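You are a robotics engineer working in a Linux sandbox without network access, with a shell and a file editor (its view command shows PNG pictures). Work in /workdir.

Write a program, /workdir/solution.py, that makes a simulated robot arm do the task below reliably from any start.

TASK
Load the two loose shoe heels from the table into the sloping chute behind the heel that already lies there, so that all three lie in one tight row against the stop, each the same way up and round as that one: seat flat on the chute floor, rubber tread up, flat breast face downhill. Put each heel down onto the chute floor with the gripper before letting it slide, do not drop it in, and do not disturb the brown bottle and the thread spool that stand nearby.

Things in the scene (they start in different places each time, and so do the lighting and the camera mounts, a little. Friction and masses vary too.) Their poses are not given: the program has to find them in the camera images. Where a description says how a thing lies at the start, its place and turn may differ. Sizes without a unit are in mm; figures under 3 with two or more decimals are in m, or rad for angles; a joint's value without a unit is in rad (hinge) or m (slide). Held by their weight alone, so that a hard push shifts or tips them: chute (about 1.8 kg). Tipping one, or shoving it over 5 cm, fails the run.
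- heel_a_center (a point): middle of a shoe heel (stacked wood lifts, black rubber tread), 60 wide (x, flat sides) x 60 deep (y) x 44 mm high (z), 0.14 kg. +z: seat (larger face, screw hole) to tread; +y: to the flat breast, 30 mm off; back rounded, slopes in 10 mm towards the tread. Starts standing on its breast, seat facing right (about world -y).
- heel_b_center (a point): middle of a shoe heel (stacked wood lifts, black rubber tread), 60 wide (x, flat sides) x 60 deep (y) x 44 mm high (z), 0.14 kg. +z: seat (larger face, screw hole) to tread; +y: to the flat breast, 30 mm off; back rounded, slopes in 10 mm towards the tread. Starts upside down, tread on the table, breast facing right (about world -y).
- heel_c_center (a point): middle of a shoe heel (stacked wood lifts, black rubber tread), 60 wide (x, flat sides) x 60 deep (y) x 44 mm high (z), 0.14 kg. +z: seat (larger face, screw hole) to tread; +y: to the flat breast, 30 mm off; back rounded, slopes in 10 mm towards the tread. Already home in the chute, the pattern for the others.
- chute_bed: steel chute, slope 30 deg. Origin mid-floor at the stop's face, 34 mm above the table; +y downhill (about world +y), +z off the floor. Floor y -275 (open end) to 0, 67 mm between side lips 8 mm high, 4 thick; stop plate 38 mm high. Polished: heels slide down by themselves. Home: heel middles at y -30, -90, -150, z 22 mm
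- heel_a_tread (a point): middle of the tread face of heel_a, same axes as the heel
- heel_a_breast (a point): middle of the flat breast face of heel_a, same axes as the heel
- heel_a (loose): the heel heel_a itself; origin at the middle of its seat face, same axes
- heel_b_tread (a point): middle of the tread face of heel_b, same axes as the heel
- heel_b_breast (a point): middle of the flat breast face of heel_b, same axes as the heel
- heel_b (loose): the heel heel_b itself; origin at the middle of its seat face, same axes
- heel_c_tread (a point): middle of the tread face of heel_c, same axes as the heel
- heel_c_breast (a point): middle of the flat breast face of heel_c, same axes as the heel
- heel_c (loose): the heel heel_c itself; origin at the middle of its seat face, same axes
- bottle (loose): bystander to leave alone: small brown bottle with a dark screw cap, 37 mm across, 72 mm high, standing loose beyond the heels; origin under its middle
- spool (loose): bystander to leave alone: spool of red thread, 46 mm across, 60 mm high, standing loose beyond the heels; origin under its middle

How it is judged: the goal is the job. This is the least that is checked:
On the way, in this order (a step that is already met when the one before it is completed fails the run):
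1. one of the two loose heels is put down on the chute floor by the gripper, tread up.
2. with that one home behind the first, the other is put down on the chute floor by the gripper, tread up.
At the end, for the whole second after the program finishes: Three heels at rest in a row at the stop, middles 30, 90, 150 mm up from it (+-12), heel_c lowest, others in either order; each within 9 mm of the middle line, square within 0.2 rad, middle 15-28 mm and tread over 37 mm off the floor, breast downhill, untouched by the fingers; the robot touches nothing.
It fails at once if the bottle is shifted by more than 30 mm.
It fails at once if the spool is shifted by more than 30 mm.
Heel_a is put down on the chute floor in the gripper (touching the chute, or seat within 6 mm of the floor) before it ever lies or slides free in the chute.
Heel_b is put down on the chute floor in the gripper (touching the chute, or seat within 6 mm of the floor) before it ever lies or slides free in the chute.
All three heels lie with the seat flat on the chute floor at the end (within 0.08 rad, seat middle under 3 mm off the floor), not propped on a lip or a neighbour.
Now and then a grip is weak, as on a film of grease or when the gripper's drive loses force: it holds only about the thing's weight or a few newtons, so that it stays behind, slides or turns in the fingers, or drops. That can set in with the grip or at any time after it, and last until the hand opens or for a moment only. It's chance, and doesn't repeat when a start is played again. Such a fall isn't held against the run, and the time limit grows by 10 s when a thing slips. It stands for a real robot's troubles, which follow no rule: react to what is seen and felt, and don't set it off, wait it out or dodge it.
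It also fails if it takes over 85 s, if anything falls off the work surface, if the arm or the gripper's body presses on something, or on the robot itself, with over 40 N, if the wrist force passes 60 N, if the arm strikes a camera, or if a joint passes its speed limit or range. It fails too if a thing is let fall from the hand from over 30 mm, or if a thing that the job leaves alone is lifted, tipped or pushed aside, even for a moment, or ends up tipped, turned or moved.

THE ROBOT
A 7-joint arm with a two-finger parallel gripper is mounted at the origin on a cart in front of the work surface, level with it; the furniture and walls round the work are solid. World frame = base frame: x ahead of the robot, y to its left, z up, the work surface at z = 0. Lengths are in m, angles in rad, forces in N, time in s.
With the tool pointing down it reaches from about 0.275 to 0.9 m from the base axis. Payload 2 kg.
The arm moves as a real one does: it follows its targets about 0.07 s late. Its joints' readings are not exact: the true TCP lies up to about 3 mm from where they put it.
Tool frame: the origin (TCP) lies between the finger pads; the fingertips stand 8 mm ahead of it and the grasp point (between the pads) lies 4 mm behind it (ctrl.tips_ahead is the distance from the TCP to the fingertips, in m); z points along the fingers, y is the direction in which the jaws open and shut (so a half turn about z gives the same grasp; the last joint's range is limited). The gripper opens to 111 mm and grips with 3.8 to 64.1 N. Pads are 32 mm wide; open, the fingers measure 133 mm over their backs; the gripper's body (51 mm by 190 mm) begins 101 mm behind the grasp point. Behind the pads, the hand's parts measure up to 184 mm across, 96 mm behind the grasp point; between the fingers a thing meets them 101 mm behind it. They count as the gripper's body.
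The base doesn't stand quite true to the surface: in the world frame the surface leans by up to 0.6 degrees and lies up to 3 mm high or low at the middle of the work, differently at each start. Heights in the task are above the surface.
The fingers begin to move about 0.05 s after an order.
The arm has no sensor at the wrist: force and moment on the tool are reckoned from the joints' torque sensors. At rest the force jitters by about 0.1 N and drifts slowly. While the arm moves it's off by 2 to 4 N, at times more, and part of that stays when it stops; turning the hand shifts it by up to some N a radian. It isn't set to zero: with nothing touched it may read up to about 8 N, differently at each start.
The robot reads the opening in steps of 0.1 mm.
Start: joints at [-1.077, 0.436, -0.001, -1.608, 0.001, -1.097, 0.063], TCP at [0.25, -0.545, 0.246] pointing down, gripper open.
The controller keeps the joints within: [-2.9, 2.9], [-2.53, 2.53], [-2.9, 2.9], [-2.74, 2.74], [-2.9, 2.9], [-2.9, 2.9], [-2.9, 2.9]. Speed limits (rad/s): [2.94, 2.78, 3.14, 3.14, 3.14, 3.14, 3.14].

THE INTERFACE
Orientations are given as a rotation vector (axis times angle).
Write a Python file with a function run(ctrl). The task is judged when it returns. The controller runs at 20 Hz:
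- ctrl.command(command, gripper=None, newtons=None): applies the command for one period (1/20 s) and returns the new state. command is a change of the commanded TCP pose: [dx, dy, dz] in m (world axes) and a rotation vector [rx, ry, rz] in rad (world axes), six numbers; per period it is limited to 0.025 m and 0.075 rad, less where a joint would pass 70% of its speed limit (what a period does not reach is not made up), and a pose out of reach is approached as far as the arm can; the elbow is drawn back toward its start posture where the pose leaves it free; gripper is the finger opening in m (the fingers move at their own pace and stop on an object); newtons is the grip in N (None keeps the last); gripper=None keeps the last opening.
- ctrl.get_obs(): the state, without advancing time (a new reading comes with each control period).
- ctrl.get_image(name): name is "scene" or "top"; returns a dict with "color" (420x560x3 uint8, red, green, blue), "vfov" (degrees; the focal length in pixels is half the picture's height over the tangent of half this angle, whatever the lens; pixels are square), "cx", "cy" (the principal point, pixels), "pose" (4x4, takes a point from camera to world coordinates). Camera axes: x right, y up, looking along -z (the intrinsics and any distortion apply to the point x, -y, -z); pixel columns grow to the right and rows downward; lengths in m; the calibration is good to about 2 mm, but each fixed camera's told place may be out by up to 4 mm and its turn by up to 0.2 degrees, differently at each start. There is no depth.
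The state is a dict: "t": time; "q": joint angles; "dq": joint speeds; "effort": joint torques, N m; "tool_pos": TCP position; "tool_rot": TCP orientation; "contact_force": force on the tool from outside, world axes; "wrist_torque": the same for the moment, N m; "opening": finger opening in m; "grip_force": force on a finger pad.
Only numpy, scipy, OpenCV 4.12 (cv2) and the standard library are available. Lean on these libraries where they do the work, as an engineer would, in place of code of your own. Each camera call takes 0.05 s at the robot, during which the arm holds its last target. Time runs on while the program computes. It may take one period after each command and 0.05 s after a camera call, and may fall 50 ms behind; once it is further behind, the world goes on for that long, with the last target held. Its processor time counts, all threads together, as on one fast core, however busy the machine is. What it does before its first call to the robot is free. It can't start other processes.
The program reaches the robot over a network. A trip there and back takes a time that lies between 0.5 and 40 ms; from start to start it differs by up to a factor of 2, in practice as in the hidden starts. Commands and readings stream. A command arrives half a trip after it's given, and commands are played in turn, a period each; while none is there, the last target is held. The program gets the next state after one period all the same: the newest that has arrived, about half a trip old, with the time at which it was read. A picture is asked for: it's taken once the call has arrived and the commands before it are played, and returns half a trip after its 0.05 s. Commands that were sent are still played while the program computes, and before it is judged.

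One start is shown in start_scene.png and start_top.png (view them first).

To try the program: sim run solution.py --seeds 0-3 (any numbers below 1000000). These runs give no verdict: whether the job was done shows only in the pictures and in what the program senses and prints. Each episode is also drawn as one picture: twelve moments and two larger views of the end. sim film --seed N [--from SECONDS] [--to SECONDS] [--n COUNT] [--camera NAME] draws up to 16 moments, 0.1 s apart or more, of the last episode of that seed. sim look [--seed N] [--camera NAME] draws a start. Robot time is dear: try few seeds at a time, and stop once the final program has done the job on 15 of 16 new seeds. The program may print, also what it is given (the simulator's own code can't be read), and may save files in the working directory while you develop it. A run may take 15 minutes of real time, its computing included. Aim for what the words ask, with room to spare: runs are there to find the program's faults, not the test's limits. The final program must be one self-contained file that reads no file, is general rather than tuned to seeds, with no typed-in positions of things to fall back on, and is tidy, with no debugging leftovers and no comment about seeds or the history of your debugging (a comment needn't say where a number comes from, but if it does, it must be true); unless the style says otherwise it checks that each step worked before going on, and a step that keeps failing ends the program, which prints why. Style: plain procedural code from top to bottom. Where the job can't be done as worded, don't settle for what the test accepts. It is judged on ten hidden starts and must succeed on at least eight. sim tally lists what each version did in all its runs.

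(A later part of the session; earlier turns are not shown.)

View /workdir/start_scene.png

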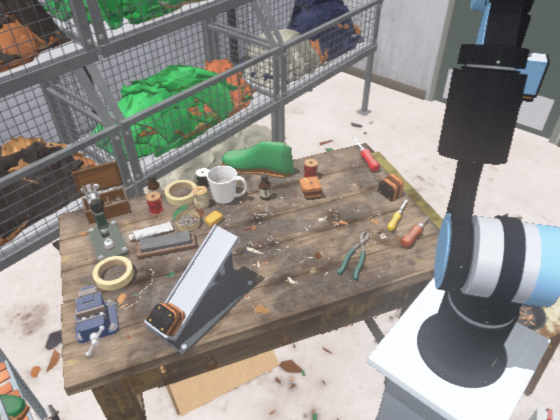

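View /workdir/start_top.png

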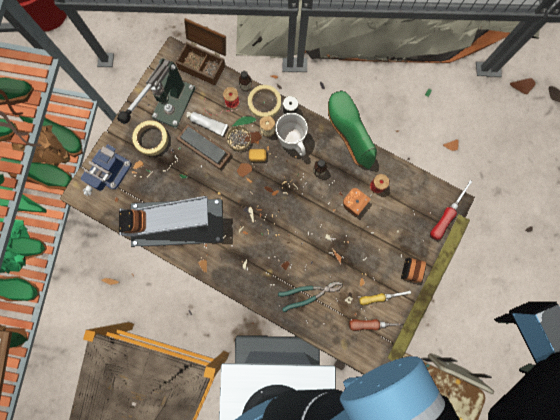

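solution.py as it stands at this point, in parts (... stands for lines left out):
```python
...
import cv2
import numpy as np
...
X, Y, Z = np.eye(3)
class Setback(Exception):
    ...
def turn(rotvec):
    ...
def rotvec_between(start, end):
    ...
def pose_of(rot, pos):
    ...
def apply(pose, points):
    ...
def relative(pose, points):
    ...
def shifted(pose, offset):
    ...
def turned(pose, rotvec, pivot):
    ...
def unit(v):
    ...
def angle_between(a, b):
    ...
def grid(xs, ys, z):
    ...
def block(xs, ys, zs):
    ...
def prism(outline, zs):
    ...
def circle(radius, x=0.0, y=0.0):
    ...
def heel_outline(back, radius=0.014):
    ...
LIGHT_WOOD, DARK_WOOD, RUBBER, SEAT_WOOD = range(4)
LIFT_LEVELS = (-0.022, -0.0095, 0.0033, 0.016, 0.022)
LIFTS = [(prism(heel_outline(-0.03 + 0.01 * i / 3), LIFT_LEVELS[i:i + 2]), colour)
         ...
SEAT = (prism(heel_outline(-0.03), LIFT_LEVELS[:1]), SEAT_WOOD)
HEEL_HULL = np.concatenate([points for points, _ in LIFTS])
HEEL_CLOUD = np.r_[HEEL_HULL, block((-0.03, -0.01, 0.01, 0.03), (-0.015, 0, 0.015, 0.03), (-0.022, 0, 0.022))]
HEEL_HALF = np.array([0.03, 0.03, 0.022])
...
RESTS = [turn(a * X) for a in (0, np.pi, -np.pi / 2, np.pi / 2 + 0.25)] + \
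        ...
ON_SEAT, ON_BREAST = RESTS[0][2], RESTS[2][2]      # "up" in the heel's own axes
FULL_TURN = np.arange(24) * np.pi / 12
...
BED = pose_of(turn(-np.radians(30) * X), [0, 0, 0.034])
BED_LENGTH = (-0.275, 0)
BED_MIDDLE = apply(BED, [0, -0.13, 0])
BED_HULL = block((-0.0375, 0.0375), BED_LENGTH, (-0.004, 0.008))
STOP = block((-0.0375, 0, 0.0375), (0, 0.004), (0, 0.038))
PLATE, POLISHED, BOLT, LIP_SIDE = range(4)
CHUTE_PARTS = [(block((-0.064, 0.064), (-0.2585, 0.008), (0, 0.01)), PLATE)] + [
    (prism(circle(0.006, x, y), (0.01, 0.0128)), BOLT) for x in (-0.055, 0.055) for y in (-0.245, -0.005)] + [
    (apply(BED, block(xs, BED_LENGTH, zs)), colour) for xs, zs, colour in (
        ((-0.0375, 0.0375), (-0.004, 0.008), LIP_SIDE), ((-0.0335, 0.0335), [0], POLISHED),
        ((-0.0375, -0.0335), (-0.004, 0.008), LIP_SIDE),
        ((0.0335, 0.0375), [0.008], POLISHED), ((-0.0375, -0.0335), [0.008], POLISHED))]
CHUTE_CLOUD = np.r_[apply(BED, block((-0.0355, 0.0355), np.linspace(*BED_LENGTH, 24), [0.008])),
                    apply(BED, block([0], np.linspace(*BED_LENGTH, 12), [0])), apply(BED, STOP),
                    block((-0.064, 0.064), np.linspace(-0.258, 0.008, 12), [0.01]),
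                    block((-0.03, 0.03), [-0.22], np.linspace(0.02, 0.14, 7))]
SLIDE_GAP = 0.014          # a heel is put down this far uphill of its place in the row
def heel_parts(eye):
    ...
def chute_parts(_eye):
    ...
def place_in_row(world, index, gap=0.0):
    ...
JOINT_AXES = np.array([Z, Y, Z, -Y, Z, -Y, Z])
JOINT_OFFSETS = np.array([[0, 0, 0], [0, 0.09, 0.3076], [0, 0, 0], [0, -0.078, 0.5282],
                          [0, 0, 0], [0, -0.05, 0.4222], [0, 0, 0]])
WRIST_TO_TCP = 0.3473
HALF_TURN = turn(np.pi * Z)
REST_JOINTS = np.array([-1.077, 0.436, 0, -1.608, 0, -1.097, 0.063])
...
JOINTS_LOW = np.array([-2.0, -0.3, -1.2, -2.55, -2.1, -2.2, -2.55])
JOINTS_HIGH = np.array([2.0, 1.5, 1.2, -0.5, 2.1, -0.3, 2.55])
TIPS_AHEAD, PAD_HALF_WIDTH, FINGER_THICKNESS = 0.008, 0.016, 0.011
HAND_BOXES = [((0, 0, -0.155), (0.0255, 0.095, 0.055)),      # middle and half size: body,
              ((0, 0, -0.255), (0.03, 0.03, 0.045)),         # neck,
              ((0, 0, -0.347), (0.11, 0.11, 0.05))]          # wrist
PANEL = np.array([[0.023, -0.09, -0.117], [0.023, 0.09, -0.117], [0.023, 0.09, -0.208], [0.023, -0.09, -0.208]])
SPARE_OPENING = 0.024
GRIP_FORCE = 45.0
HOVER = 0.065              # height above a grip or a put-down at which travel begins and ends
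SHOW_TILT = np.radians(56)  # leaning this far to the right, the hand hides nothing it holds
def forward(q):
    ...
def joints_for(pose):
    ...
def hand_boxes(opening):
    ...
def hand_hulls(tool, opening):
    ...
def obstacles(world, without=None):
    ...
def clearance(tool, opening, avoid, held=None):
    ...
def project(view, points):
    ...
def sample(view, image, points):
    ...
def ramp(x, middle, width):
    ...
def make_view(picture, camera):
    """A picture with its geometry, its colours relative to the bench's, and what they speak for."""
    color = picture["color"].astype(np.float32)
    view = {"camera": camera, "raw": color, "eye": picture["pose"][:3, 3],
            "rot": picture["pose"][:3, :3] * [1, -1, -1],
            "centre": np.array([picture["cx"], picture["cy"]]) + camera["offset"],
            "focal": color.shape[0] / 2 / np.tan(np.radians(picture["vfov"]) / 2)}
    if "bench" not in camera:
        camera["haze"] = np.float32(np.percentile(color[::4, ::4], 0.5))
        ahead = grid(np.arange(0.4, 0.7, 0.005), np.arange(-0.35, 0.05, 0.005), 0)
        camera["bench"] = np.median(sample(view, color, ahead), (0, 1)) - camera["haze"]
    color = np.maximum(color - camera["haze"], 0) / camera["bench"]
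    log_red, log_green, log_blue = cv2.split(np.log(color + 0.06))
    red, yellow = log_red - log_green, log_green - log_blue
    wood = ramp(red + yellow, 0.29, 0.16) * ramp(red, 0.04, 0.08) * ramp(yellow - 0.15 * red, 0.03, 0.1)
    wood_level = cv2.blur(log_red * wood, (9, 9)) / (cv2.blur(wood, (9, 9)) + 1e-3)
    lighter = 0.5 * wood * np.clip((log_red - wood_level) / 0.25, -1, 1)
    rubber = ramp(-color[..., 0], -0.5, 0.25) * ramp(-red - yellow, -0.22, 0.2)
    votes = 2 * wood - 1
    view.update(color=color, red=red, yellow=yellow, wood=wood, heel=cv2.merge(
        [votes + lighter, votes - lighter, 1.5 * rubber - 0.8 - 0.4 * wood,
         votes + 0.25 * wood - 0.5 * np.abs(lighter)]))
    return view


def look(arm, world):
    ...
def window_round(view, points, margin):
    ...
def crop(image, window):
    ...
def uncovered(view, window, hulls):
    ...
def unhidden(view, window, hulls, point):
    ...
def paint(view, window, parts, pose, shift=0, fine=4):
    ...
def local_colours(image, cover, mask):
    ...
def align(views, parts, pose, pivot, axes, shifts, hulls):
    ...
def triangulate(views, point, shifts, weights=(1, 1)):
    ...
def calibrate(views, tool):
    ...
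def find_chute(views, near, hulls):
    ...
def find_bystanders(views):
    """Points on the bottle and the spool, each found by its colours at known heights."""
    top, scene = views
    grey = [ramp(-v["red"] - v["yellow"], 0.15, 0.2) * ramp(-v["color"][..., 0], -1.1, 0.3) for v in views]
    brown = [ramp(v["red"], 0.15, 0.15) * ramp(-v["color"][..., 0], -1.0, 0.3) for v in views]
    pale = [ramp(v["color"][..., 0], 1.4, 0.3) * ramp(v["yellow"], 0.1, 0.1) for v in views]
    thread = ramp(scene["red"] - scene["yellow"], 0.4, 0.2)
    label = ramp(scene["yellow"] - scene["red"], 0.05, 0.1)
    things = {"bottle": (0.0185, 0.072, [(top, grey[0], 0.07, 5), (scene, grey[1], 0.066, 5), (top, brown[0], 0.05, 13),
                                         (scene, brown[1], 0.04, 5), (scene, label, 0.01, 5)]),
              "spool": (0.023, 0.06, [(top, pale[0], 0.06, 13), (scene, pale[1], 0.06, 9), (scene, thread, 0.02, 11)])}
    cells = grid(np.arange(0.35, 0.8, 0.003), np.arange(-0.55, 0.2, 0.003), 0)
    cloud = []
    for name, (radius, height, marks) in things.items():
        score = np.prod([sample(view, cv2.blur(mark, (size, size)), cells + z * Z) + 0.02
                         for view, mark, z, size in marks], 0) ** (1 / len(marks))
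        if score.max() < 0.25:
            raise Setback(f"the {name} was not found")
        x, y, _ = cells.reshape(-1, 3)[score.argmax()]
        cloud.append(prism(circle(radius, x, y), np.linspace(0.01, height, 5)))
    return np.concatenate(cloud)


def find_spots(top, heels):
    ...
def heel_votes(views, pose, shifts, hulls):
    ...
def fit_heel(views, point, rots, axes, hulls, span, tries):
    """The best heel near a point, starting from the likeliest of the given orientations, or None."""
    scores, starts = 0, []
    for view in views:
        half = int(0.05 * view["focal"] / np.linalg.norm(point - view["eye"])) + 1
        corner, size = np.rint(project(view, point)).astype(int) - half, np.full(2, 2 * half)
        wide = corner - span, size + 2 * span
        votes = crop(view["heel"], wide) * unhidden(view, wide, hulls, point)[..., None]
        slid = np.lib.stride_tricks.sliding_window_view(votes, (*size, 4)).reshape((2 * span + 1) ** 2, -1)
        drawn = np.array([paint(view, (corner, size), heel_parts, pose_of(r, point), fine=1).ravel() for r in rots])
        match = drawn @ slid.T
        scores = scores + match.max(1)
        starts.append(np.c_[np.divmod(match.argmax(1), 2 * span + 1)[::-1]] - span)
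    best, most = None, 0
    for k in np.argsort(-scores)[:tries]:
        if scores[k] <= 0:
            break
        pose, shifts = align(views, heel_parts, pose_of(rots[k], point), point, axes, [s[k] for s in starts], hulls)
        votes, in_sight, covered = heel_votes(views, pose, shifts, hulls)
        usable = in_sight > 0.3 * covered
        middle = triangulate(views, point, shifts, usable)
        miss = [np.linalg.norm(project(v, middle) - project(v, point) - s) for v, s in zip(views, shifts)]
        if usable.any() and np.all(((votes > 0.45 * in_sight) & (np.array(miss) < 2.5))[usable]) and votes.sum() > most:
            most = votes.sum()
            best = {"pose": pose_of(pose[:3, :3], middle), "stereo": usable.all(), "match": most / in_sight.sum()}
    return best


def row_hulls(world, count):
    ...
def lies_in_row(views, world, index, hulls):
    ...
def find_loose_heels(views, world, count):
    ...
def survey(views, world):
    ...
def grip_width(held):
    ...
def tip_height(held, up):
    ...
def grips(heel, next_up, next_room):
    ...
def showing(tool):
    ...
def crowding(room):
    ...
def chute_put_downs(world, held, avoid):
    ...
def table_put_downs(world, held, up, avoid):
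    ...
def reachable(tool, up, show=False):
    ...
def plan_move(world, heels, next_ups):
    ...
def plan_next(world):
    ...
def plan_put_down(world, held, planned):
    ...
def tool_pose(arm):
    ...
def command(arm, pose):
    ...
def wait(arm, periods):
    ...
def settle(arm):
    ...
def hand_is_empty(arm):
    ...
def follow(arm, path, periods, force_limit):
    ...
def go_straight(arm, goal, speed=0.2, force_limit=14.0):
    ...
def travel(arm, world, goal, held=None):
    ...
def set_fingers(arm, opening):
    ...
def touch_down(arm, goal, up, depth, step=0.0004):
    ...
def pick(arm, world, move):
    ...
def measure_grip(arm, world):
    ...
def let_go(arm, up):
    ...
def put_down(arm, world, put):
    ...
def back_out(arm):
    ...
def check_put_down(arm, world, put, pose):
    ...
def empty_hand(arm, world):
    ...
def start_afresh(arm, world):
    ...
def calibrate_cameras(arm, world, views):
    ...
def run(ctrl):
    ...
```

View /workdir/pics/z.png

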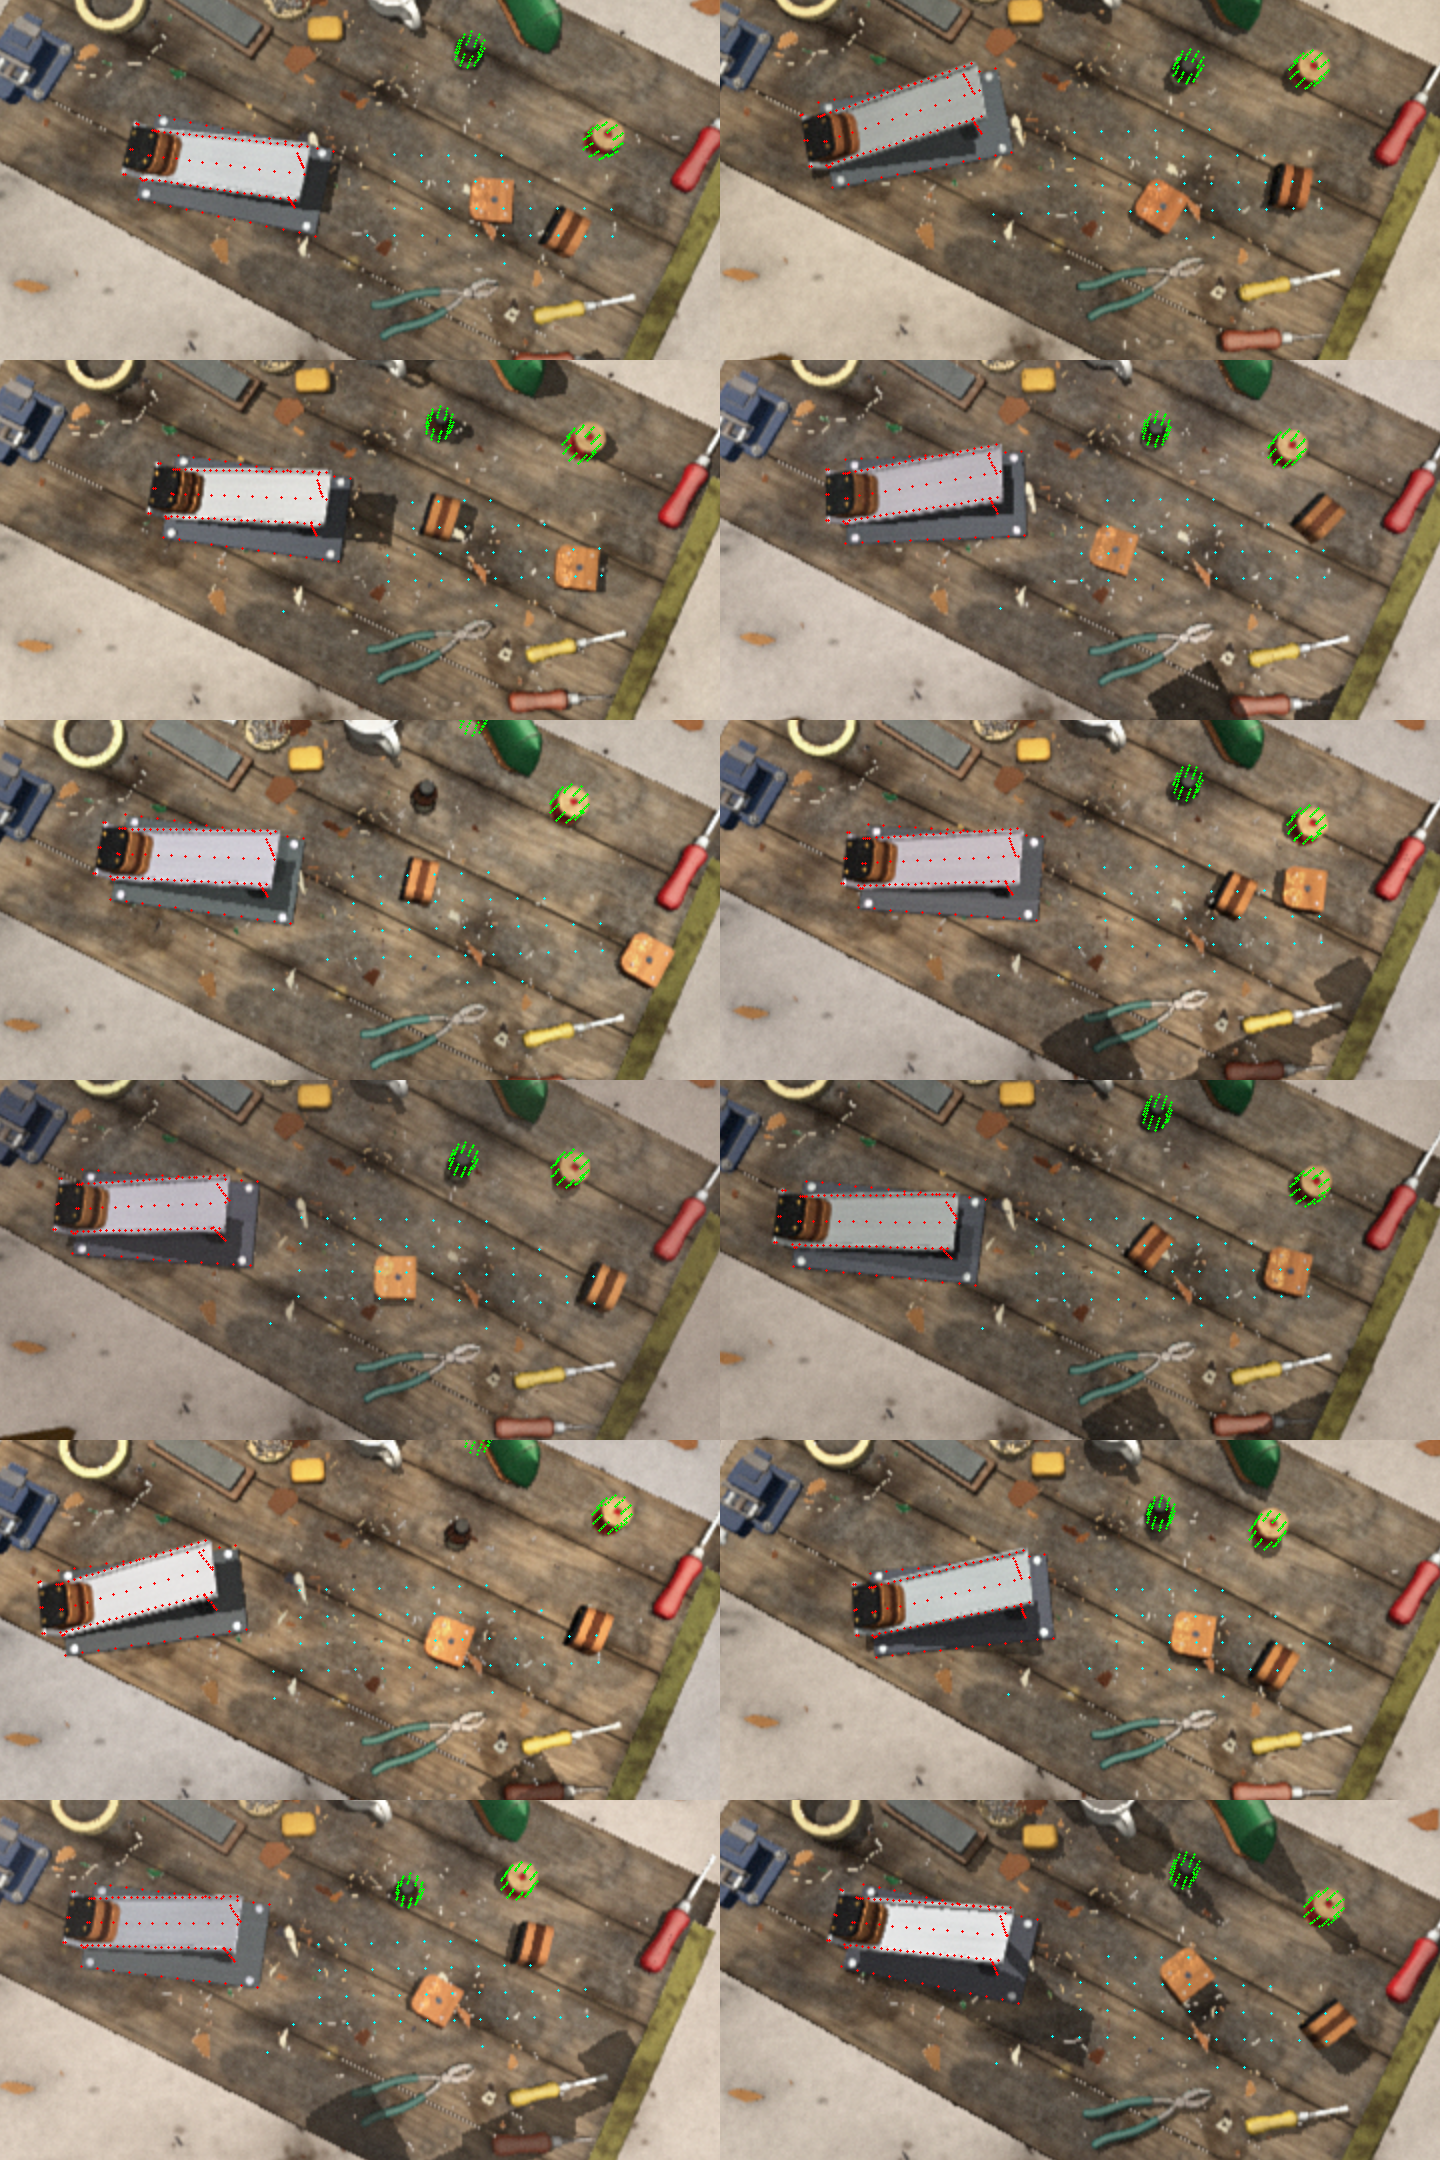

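```bash
cd /workdir; cat > b.py <<'E'
import pickle
from solution import *
np.set_printoptions(suppress=True,linewidth=200,precision=2)
for i in range(12):
    o,ds=pickle.load(open(f'data/d{i}.pkl','rb'));vs=[make_view(ds[0][n],{'offset':np.zeros(2)}) for n in('top','scene')]
    c=grid(np.arange(.55,.73,.002),np.arange(-.2,0,.002),0)
    s=sample(vs[0],cv2.blur(vs[0]['color'][...,1],(11,11)),c+.045*Z);p=c.reshape(-1,3)[s.argmin()]
    v=vs[1];P=(p+np.arange(-.01,.085,.006)[:,None]*Z)[None]
    print(i,p)
    if i in (0,4,7,8,11):
        for m in (v['red'],v['yellow'],v['color'][...,0].copy()): print('   ',sample(v,cv2.blur(m,(3,3)),P)[0])
        v=vs[0];print('  top cap',[sample(v,cv2.blur(m,(3,3)),(p+.07*Z)[None,None])[0,0].round(2) for m in (v['red'],v['yellow'],v['color'][...,0].copy())])
E
python3 b.py
```

```text
0 [ 0.71 -0.14  0.  ]
    [ 0.02 -0.06 -0.07 -0.07 -0.08 -0.04  0.1   0.23  0.27  0.25  0.21  0.06 -0.09 -0.11 -0.1  -0.1 ]
    [ 0.03 -0.01 -0.01 -0.02 -0.02 -0.    0.05  0.12  0.14  0.14  0.14  0.06 -0.04 -0.07 -0.1  -0.09]
    [0.7  0.99 1.09 1.11 1.1  0.93 0.63 0.52 0.57 0.58 0.51 0.39 0.33 0.37 0.5  0.61]
  top cap [np.float32(-0.09), np.float32(-0.13), np.float32(0.49)]
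1 [ 0.65 -0.15  0.  ]
2 [ 0.67 -0.12  0.  ]
3 [ 0.66 -0.1   0.  ]
4 [ 0.67 -0.1   0.  ]
    [-0.01  0.02  0.07  0.04 -0.04 -0.07 -0.07 -0.07 -0.04  0.06  0.21  0.27  0.25  0.21  0.11  0.02]
    [-0.03 -0.03  0.    0.03  0.02  0.01  0.01  0.01  0.02  0.05  0.09  0.13  0.13  0.08  0.04 -0.  ]
    [0.88 0.71 0.49 0.53 0.71 0.83 0.85 0.84 0.75 0.57 0.48 0.52 0.52 0.46 0.48 0.58]
  top cap [np.float32(0.15), np.float32(0.01), np.float32(0.27)]
5 [ 0.67 -0.15  0.  ]
6 [ 0.64 -0.14  0.  ]
7 [ 0.71 -0.12  0.  ]
    [ 0.05  0.08  0.02 -0.05 -0.06 -0.06 -0.06  0.01  0.13  0.22  0.23  0.2   0.12  0.01 -0.06 -0.07]
    [ 0.03  0.07  0.04 -0.    0.    0.   -0.    0.01  0.08  0.15  0.14  0.12  0.06 -0.01 -0.04 -0.06]
    [0.62 0.4  0.51 0.67 0.72 0.72 0.68 0.53 0.42 0.48 0.51 0.44 0.34 0.28 0.28 0.43]
  top cap [np.float32(0.18), np.float32(0.03), np.float32(0.25)]
8 [ 0.64 -0.14  0.  ]
    [-0.03 -0.01  0.1   0.1  -0.03 -0.07 -0.08 -0.07 -0.04  0.12  0.32  0.39  0.36  0.3   0.16  0.04]
    [-0.04 -0.03  0.06  0.09  0.02 -0.01 -0.01 -0.01  0.01  0.1   0.21  0.24  0.24  0.2   0.11  0.02]
    [1.04 0.92 0.63 0.56 0.79 0.93 0.95 0.95 0.83 0.57 0.45 0.51 0.52 0.45 0.39 0.37]
  top cap [np.float32(0.11), np.float32(-0.01), np.float32(0.3)]
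9 [ 0.66 -0.09  0.  ]
10 [ 0.63 -0.08  0.  ]
11 [ 0.68 -0.14  0.  ]
    [ 0.23  0.16 -0.02 -0.07 -0.07 -0.07 -0.02  0.18  0.36  0.36  0.33  0.33  0.21  0.01 -0.03 -0.  ]
    [ 0.06  0.06  0.01 -0.01 -0.01 -0.01  0.02  0.19  0.29  0.22  0.18  0.22  0.13 -0.02 -0.02 -0.01]
    [0.47 0.62 0.93 1.06 1.07 1.05 0.88 0.56 0.41 0.47 0.46 0.38 0.35 0.37 0.42 0.55]
  top cap [np.float32(-0.08), np.float32(-0.11), np.float32(0.46)]
```

```bash
cd /workdir; python3 - <<'E'
s=open('solution.py').read()
s=s.replace('''    grey = [ramp(-v["red"] - v["yellow"], 0.15, 0.2) * ramp(-v["color"][..., 0], -1.1, 0.3) for v in views]
    brown = [ramp(v["red"], 0.15, 0.15) * ramp(-v["color"][..., 0], -1.0, 0.3) for v in views]
''','''    dark = [ramp(-v["color"].max(2), -0.85, 0.3) * ramp(v["red"], -0.25, 0.1) for v in views]
    grey = [d * ramp(-v["red"] - v["yellow"], 0.03, 0.2) for v, d in zip(views, dark)]
    brown = dark[1] * ramp(scene["red"], 0.13, 0.15)
''')
s=s.replace('''label = ramp(scene["yellow"] - scene["red"], 0.05, 0.1)''','''label = ramp(-np.abs(scene["red"] + 0.08), -0.07, 0.08)''')
s=s.replace('''(top, brown[0], 0.05, 13),
                                         (scene, brown[1], 0.04, 5), (scene, label, 0.01, 5)]),''','''(top, dark[0], 0.045, 13),
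                                         (scene, brown, 0.048, 5), (scene, label, 0.018, 5)]),''')
s=s.replace("1.5 * rubber - 0.8 - 0.4 * wood","1.75 * rubber - 0.85 - 0.15 * wood").replace("votes > 0.45 * in_sight","votes > 0.42 * in_sight")
s=s.replace('''        x, y, _ = cells''','''        print("DBG", name, score.max(), score[np.linalg.norm(cells - cells.reshape(-1, 3)[score.argmax()], axis=2) > 0.03].max())
        x, y, _ = cells''')
open('solution.py','w').write(s)
E
OMP_NUM_THREADS=1 python3 off.py | tail -n +13 | cut -c1-150; sim run solution.py --seeds 0-1
```

```text
DBG row 0 [-0.2  0.3  2. ] [-0.012 -0.027 -0.006] 0.62288034 True
DBG bottle 0.7683324 0.41350833
DBG spool 0.78172934 0.3053503
0 [(array([ 0.,  0., -1.]), 0.9), (array([ 0., -1.,  0.]), 0.91)] 31 24.0 True 1.26 0.05
     32.0 [ 0.49 -0.12  0.02] 0.06
DBG row 0 [-1.3 -2.2  2.8] [ 0.014 -0.01   0.022] 0.66681236 True
DBG bottle 0.77643794 0.45370612
DBG spool 0.82280624 0.3207083
1 [(array([ 0.,  0., -1.]), 0.93), (array([-0.1, -1. ,  0.1]), 0.82)] 41 25.0 True 1.08 0.05
     32.0 [ 0.49 -0.24  0.03] 0.07
DBG row 0 [-0.2 -0.2  2.3] [-0.01  -0.009  0.013] 0.6301075 True
DBG bottle 0.70497394 0.4056683
DBG spool 0.72533965 0.3129133
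2 [(array([ 0.,  0., -1.]), 0.91), (array([ 0., -1.,  0.]), 0.89)] 30 24.0 True 0.98 0.04
     40.0 [ 0.45 -0.28  0.02] 0.07
DBG row 0 [-0.1 -0.6  2.5] [ 0.002 -0.046 -0.003] 0.64713037 True
DBG bottle 0.7143045 0.371468
DBG spool 0.8444198 0.34114122
3 [(array([ 0.,  0., -1.]), 0.89), (array([ 0., -1.,  0.]), 0.91)] 34 24.0 True 0.98 0.04
     32.0 [ 0.45 -0.28  0.03] 0.06
DBG row 0 [ 0.6  0.8 -0.8] [-0.023  0.     0.001] 0.6447101 True
DBG bottle 0.6499059 0.37674376
DBG spool 0.8063867 0.34631804
4 [(array([ 0.,  0., -1.]), 0.81), (array([ 0., -1.,  0.]), 0.9)] 39 24.0 True 1.04 0.05
     24.0 [ 0.45 -0.27  0.04] 0.08
DBG row 0 [ 0.6 -0.8  2.3] [ 0.01  -0.016  0.005] 0.658385 True
DBG bottle 0.785284 0.42683348
DBG spool 0.7414858 0.31271464
5 [(array([ 0.,  0., -1.]), 0.82), (array([ 0., -1.,  0.]), 0.9)] 33 24.0 True 1.0 0.04
     32.0 [ 0.45 -0.28  0.03] 0.08
DBG row 0 [0.1 0.5 1.4] [-0.017 -0.013 -0.004] 0.6783585 True
DBG bottle 0.7043499 0.4583492
DBG spool 0.83051336 0.32823613
6 [(array([ 0.,  0., -1.]), 0.89), (array([ 0., -1.,  0.]), 0.87)] 44 24.0 True 1.05 0.05
     24.0 [ 0.45 -0.27  0.04] 0.07
DBG row 0 [-1.  -0.7  3.3] [-0.002 -0.018  0.002] 0.6414806 True
DBG bottle 0.7176276 0.36628947
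DBG spool 0.666963 0.2790157
7 [(array([ 0.,  0., -1.]), 0.81), (array([ 0., -1.,  0.]), 0.9)] 40 24.0 True 1.07 0.05
     32.0 [ 0.49 -0.16  0.02] 0.09
DBG row 0 [0.6 0.1 1.4] [-0.013 -0.013 -0.013] 0.66064996 True
DBG bottle 0.66986555 0.4836322
DBG spool 0.763033 0.34419823
8 [(array([ 0.,  0., -1.]), 0.81), (array([ 0., -1.,  0.]), 0.82)] 45 24.0 True 0.98 0.04
     24.0 [ 0.45 -0.27  0.04] 0.06
DBG row 0 [1.  0.5 0.3] [0.004 0.012 0.004] 0.6675049 True
DBG bottle 0.7182013 0.44171792
DBG spool 0.7657373 0.31544217
9 [(array([ 0.,  0., -1.]), 0.9), (array([ 0., -1.,  0.]), 0.94)] 33 24.0 True 0.95 0.04
     32.0 [ 0.45 -0.28  0.02] 0.06
DBG row 0 [-0.1  0.2  1.4] [-0.008 -0.025 -0.006] 0.63211906 True
DBG bottle 0.71221113 0.49765956
DBG spool 0.8481149 0.32255247
10 [(array([ 0.,  0., -1.]), 0.92), (array([ 0., -1.,  0.]), 0.91)] 41 24.0 True 0.96 0.05
     24.0 [ 0.45 -0.27  0.03] 0.06
DBG row 0 [ 0.3 -0.2  0.4] [-0.031 -0.03  -0.007] 0.6573723 True
DBG bottle 0.80040175 0.4411895
DBG spool 0.83535546 0.33870444
11 [(array([ 0.,  0., -1.]), 0.94), (array([ 0., -1.,  0.]), 0.95)] 37 24.0 True 0.97 0.04
     32.0 [ 0.49 -0.2   0.03] 0.06
seed 0: ran (60.31 s, 3.8 s of it while the program computed)
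  peaks (forces smoothed over 0.04 s; joint_speed as a share of its limit): {'wrist_N': 4.97, 'joint_speed': 0.69}
  printed:
    DBG travel 3.0 0.0 [-0.2  0.5 -0.9] 0.002 [-0.91  0.82  0.3  -1.59  0.57 -1.49  0.67] [-0.9   0.82  0.28 -1.59  0.58 -1.5   0.66]
    At 3.0 s: the hand was not seen well enough to calibrate the cameras.
    DBG travel 5.8 0.0 [0.6 0.2 0.8] 0.002 [-1.06  0.44 -0.03 -1.6   0.02 -1.1   0.69] [-1.08  0.43  0.01 -1.61 -0.   -1.1   0.71]
    DBG travel 7.8 0.0 [-1.1  1.5 -2.9] 0.008 [-0.96  0.81  0.36 -1.61  0.54 -1.47  0.7 ] [-0.9   0.82  0.28 -1.59  0.58 -1.5   0.66]
    DBG calib [array([ 0.22, -0.25]), array([2.43, 1.31])]
    DBG row 0 [-0.3  0.5  1.7] [-0.013 -0.03  -0.02 ] 0.6047332 True
    DBG bottle 0.78321123 0.42278787
    DBG spool 0.8400389 0.33264786
    DBG plan 7.8 [ 0.452 -0.271  0.03 ] [ 0. -1.  0.] 24.0 [0.548 0.259 0.118] 36.0
    DBG travel 11.6 0.0 [ 0.5 -1.1  2. ] 0.007 [-0.36  0.56  0.21 -2.03 -0.69 -0.86 -0.67] [-0.03  0.65 -0.23 -1.92 -0.39 -0.76 -0.96]
    DBG grip 12.9 0.05978 44.87582691723219 [-0.6 -0.3 -0.8]
    DBG travel 16.0 0.12 [ 0.1 -1.4 -1.5] 0.005 [-0.34  0.56  0.49 -2.03  1.22 -0.74 -2.32] [-0.32  0.56  0.46 -2.02  1.23 -0.75 -2.33]
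    DBG held 16.0 [-1.8 -0.   1.1] [-0.  0. -0.] 0.60185444 44.866291218131664
    DBG touch 19.0 0.7 [-0.   0.1 -0. ] [ 0.2  0.1  0.   0.  -0.1 -0.1 -0.2  2.6] 4.6
    DBG travel 21.5 0.0 [ 0.9 -2.  -0.4] 0.003 [-0.25  0.5   0.29 -1.99  1.21 -0.89 -2.29] [-0.33  0.49  0.4  -2.01  1.18 -0.85 -2.27]
    DBG row 1 [ 2.5  0.4 -0.1] [-0.033 -0.045 -0.029] 0.6531686 True
    DBG plan 21.5 [ 0.498 -0.165  0.023] [ 0.  0. -1.] 32.0 [ 0.49  -0.116  0.031] 58.0
    DBG travel 25.5 0.09 [-0.4  0.7 -0.7] 0.004 [ 0.58  0.86 -0.7  -1.92 -0.08 -0.57  1.77] [ 0.36  0.69 -0.36 -2.02 -0.57 -0.63  2.2 ]
    DBG grip 26.8 0.059902 44.99948574230075 [ 0.1 -0.7  0.7]
    DBG travel 29.7 0.0 [-0.4 -2.4  0.7] 0.007 [-0.83  0.86  0.27 -1.66  0.6  -1.35  0.63] [-0.85  0.86  0.3  -1.67  0.59 -1.34  0.64]
    DBG held 29.7 [ 1.1  1.4 -0.1] [ 0.    -0.003 -0.   ] 0.91168344 44.998780600726604
    DBG travel 30.8 0.0 [0.5 0.6 0. ] 0.002 [-0.89  0.88  0.3  -1.59  0.55 -1.4   0.65] [-0.89  0.88  0.29 -1.59  0.55 -1.4   0.65]
    DBG touch 33.2 1.2 [ 0.4 -0.3  0. ] [-0.3  0.1 -0.   0.   0.1  0.   1.1  5. ] 4.2
    DBG travel 35.1 0.0 [ 0.7 -1.   0.1] 0.002 [-0.96  0.86  0.37 -1.54  0.49 -1.47  0.72] [-0.91  0.86  0.29 -1.53  0.53 -1.49  0.68]
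    DBG stands [-0.2  1.1  0.3] [ 0.     0.    -0.005] 0.913538
    DBG plan 35.1 [ 0.49  -0.149  0.031] [ 0. -1. -0.] 24.0 [0.538 0.208 0.148] 36.0
    DBG travel 38.3 0.0 [-0.5  0.6 -0.3] 0.001 [-0.12  0.49  0.22 -2.18 -0.85 -0.72 -0.77] [ 0.31  0.61 -0.32 -2.05 -0.45 -0.58 -1.13]
    DBG grip 39.6 0.05978 44.99812220545209 [-0.3 -0.1 -0.7]
    DBG travel 42.4 0.12 [ 0.5 -1.1 -1. ] 0.004 [-0.34  0.49  0.35 -2.02  1.17 -0.89 -2.3 ] [-0.37  0.49  0.38 -2.02  1.16 -0.88 -2.3 ]
    DBG held 42.4 [-1.6  0.4  0.3] [-0.    -0.011  0.   ] 0.58757055 44.99565842168522
    DBG touch 45.7 0.6 [-0.  0. -0.] [-0.1  0.1  0.   0.2 -0.  -0.  -0.2  3.2] 5.9
    DBG travel 48.2 0.0 [ 0.7 -1.7 -0.1] 0.003 [-0.29  0.44  0.22 -1.98  1.14 -1.01 -2.26] [-0.38  0.43  0.34 -2.01  1.11 -0.97 -2.24]
    At 48.2 s: the heel did not slide home flat and square.
    DBG travel 51.9 0.0 [1.2 0.4 0.3] 0.003 [-0.89  0.51 -0.28 -1.54  0.15 -1.11 -1.63] [-1.08  0.43  0.01 -1.61 -0.   -1.1  -1.5 ]
    At 51.9 s: the first heel was not seen at the stop.
    DBG travel 54.3 0.0 [-0.5  0.4 -0.6] 0.001 [-0.98  0.47 -0.14 -1.57  0.07 -1.1  -1.56] [-1.08  0.43  0.01 -1.61 -0.   -1.1  -1.5 ]
    At 54.3 s: the first heel was not seen at the stop.
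    DBG travel 56.5 0.0 [-0.1  0.7 -0.9] 0.002 [-1.02  0.45 -0.08 -1.59  0.04 -1.1  -1.53] [-1.08  0.43  0.01 -1.61 -0.   -1.1  -1.5 ]
    At 56.5 s: the first heel was not seen at the stop.
    DBG travel 58.5 0.0 [-0.2  0.2 -0.5] 0.001 [-1.05  0.44 -0.04 -1.6   0.02 -1.1  -1.52] [-1.08  0.43  0.01 -1.61 -0.   -1.1  -1.5 ]
    At 58.5 s: the first heel was not seen at the stop.
    Giving up: the first heel was not seen at the stop.
seed 1: ran (70.56 s, 4.71 s of it while the program computed)
  peaks (forces smoothed over 0.04 s; joint_speed as a share of its limit): {'wrist_N': 7.9, 'joint_speed': 0.48}
  printed:
    DBG travel 2.4 0.0 [-0.2  0.5 -0.9] 0.002 [-0.91  0.82  0.3  -1.59  0.57 -1.49  0.67] [-0.9   0.82  0.28 -1.59  0.58 -1.5   0.66]
    DBG calib [array([-0.03,  4.65]), array([-0.92,  0.93])]
    DBG row 0 [-0.2 -0.4  1.4] [ 0.003 -0.01   0.022] 0.6827669 True
    DBG bottle 0.72665775 0.43626025
    DBG spool 0.77308464 0.34041688
    DBG plan 2.4 [ 0.486 -0.299  0.029] [-0.11 -0.99  0.1 ] 25.0 [0.578 0.295 0.112] 30.0
    DBG travel 6.9 0.0 [0.  0.4 0. ] 0.001 [-0.4   0.61  0.22 -1.92 -0.7  -0.92 -0.99] [-0.08  0.69 -0.2  -1.82 -0.4  -0.81 -1.25]
    DBG grip 8.1 0.060634 44.54552756870726 [-0.5 -0.3 -0.8]
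    DBG travel 11.6 0.12 [-0.  -0.4  0. ] 0.001 [-0.26  0.71  0.53 -1.72  0.81 -0.98 -2.12] [-0.17  0.71  0.4  -1.7   0.87 -1.03 -2.17]
    DBG held 11.6 [  3.8 -10.8   1. ] [ 0.     0.013 -0.   ] 0.48849887 44.415822594728525
    At 11.6 s: the heel could not be made out in the hand.
    DBG travel 14.6 0.09 [-0.   0.7 -1.3] 0.003 [-0.56  0.53 -0.05 -1.8   0.04 -0.81 -2.38] [-0.59  0.52 -0.01 -1.81  0.01 -0.81 -2.35]
    DBG touch 18.8 35.1 [0. 0. 0.] [ 0.1  0.1  0.2 -0.  -0.  -0.3 -0.   2.9] 9.1
    DBG travel 22.3 0.0 [0.1 0.2 0.2] 0.001 [-0.9   0.5  -0.26 -1.55  0.14 -1.11 -1.62] [-1.08  0.43  0.01 -1.61 -0.   -1.1  -1.5 ]
    DBG row 0 [-0.1 -0.1  1.5] [ 0.003 -0.009  0.017] 0.6732103 True
    DBG plan 22.3 [ 0.457 -0.356  0.029] [ 0. -1.  0.] 16.0 [0.578 0.295 0.112] 44.0
    DBG travel 25.8 0.0 [-0.4  0.1  0.1] 0.0 [-0.03  0.72 -0.58 -1.87  0.29 -0.5   0.78] [-0.27  0.58 -0.23 -1.99 -0.26 -0.46  1.26]
    DBG grip 27.0 0.05978 44.940328592201695 [ 0.1 -0.3 -0.1]
    DBG travel 30.7 0.12 [ 0.1 -0.1 -0.2] 0.0 [-0.12  0.71  0.33 -1.68  0.91 -1.07  0.94] [-0.17  0.71  0.4  -1.7   0.87 -1.03  0.97]
    DBG held 30.7 [ 3.8 -3.3 -1.1] [-0.     0.046 -0.   ] 0.6148084 44.938688442343846
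    DBG touch 33.6 2.7 [ 0.  -0.1  0. ] [ 0.1 -0.1 -0.1  0.   0.1  0.   2.1  2.7] 4.7
    DBG travel 35.5 0.0 [ 1.4 -3.  -0.2] 0.005 [-0.2   0.66  0.39 -1.68  0.86 -1.11  1.  ] [-0.19  0.66  0.37 -1.68  0.86 -1.11  0.99]
    DBG row 1 [ 1.6 -0.1  0.1] [-0.03  -0.028 -0.018] 0.6760715 True
    DBG plan 35.5 [ 0.465 -0.114  0.021] [ 0.  0. -1.] 32.0 [ 0.49  -0.196  0.027] 58.0
    DBG travel 38.3 0.06 [-1.8  3.8 -1.3] 0.006 [-0.01  0.62  0.16 -1.95 -0.57 -1.07 -0.42] [ 0.25  0.69 -0.17 -1.88 -0.38 -0.99 -0.61]
    DBG grip 39.6 0.059902 44.846056988462806 [ 0.  -0.9  0.5]
    DBG travel 42.9 0.0 [ 0.4 -1.1  1.4] 0.003 [-1.03  0.92  0.47 -1.56  0.41 -1.4  -2.4 ] [-0.92  0.92  0.29 -1.51  0.51 -1.46 -2.49]
    DBG held 42.9 [-5.1  2.8  2.9] [ 0.    -0.015  0.   ] 0.7594795 44.832371645607054
    DBG touch 45.2 4.0 [ 0.  -0.1  0. ] [-0.1 -0.3 -0.2  0.1  0.2  0.2  0.2  4.9] 6.8
    DBG travel 47.1 0.0 [ 0.4 -0.9  0.2] 0.003 [-1.03  0.9   0.41 -1.47  0.44 -1.54 -2.4 ] [-0.96  0.9   0.29 -1.44  0.5  -1.57 -2.46]
    DBG stands [ 0.9  0.4 -0.1] [0.    0.    0.002] 0.8884577
    DBG plan 47.1 [ 0.491 -0.19   0.029] [-0. -1. -0.] 24.0 [0.588 0.243 0.142] 36.0
    DBG travel 49.4 0.0 [ 0.4  2.5 -0.4] 0.003 [ 0.21  0.61 -0.3  -2.06 -0.5  -0.54 -1.17] [ 0.24  0.62 -0.33 -2.05 -0.46 -0.53 -1.2 ]
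    DBG grip 50.6 0.059902 44.83237291781222 [-0.9 -2.  -0.6]
    DBG travel 53.5 0.09 [-0.5 -3.6 -1.8] 0.008 [-0.23  0.67  0.38 -1.66  0.84 -1.14 -2.16] [-0.23  0.68  0.37 -1.66  0.84 -1.14 -2.16]
    DBG held 53.5 [-4.8  3.   0.7] [ 0.    -0.018 -0.   ] 0.6356444 44.82290834171465
    DBG touch 56.3 3.4 [ 0. -0.  0.] [ 0.1 -0.1 -0.1 -0.   0.   0.   1.6  3.7] 3.9
    DBG travel 58.5 0.0 [ 1.2 -3.  -0.6] 0.006 [-0.27  0.62  0.38 -1.64  0.82 -1.21 -2.11] [-0.25  0.63  0.34 -1.64  0.83 -1.22 -2.13]
    At 58.5 s: the heel did not slide home flat and square.
    DBG travel 62.3 0.0 [0.8 0.5 0.6] 0.002 [-0.91  0.5  -0.25 -1.55  0.13 -1.11 -1.61] [-1.08  0.43  0.01 -1.61 -0.   -1.1  -1.5 ]
    At 62.3 s: the first heel was not seen at the stop.
    DBG travel 64.6 0.0 [ 0.   0.5 -0.8] 0.002 [-0.99  0.46 -0.13 -1.58  0.07 -1.1  -1.56] [-1.08  0.43  0.01 -1.61 -0.   -1.1  -1.5 ]
    At 64.6 s: the first heel was not seen at the stop.
    DBG travel 66.7 0.0 [-0.4  0.6 -0.9] 0.002 [-1.03  0.45 -0.07 -1.59  0.04 -1.1  -1.53] [-1.08  0.43  0.01 -1.61 -0.   -1.1  -1.5 ]
    At 66.7 s: the first heel was not seen at the stop.
    DBG travel 68.7 0.0 [-0.2  0.2 -0.6] 0.001 [-1.05  0.44 -0.04 -1.6   0.02 -1.1  -1.52] [-1.08  0.43  0.01 -1.61 -0.   -1.1  -1.5 ]
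    At 68.7 s: the first heel was not seen at the stop.
    Giving up: the first heel was not seen at the stop.
seed 0 drawn, picture: /workdir/pics/film_17_0.png
seed 1 drawn, picture: /workdir/pics/film_17_1.png
2 run
```

View /workdir/pics/film_17_0.png

View /workdir/pics/film_17_1.png

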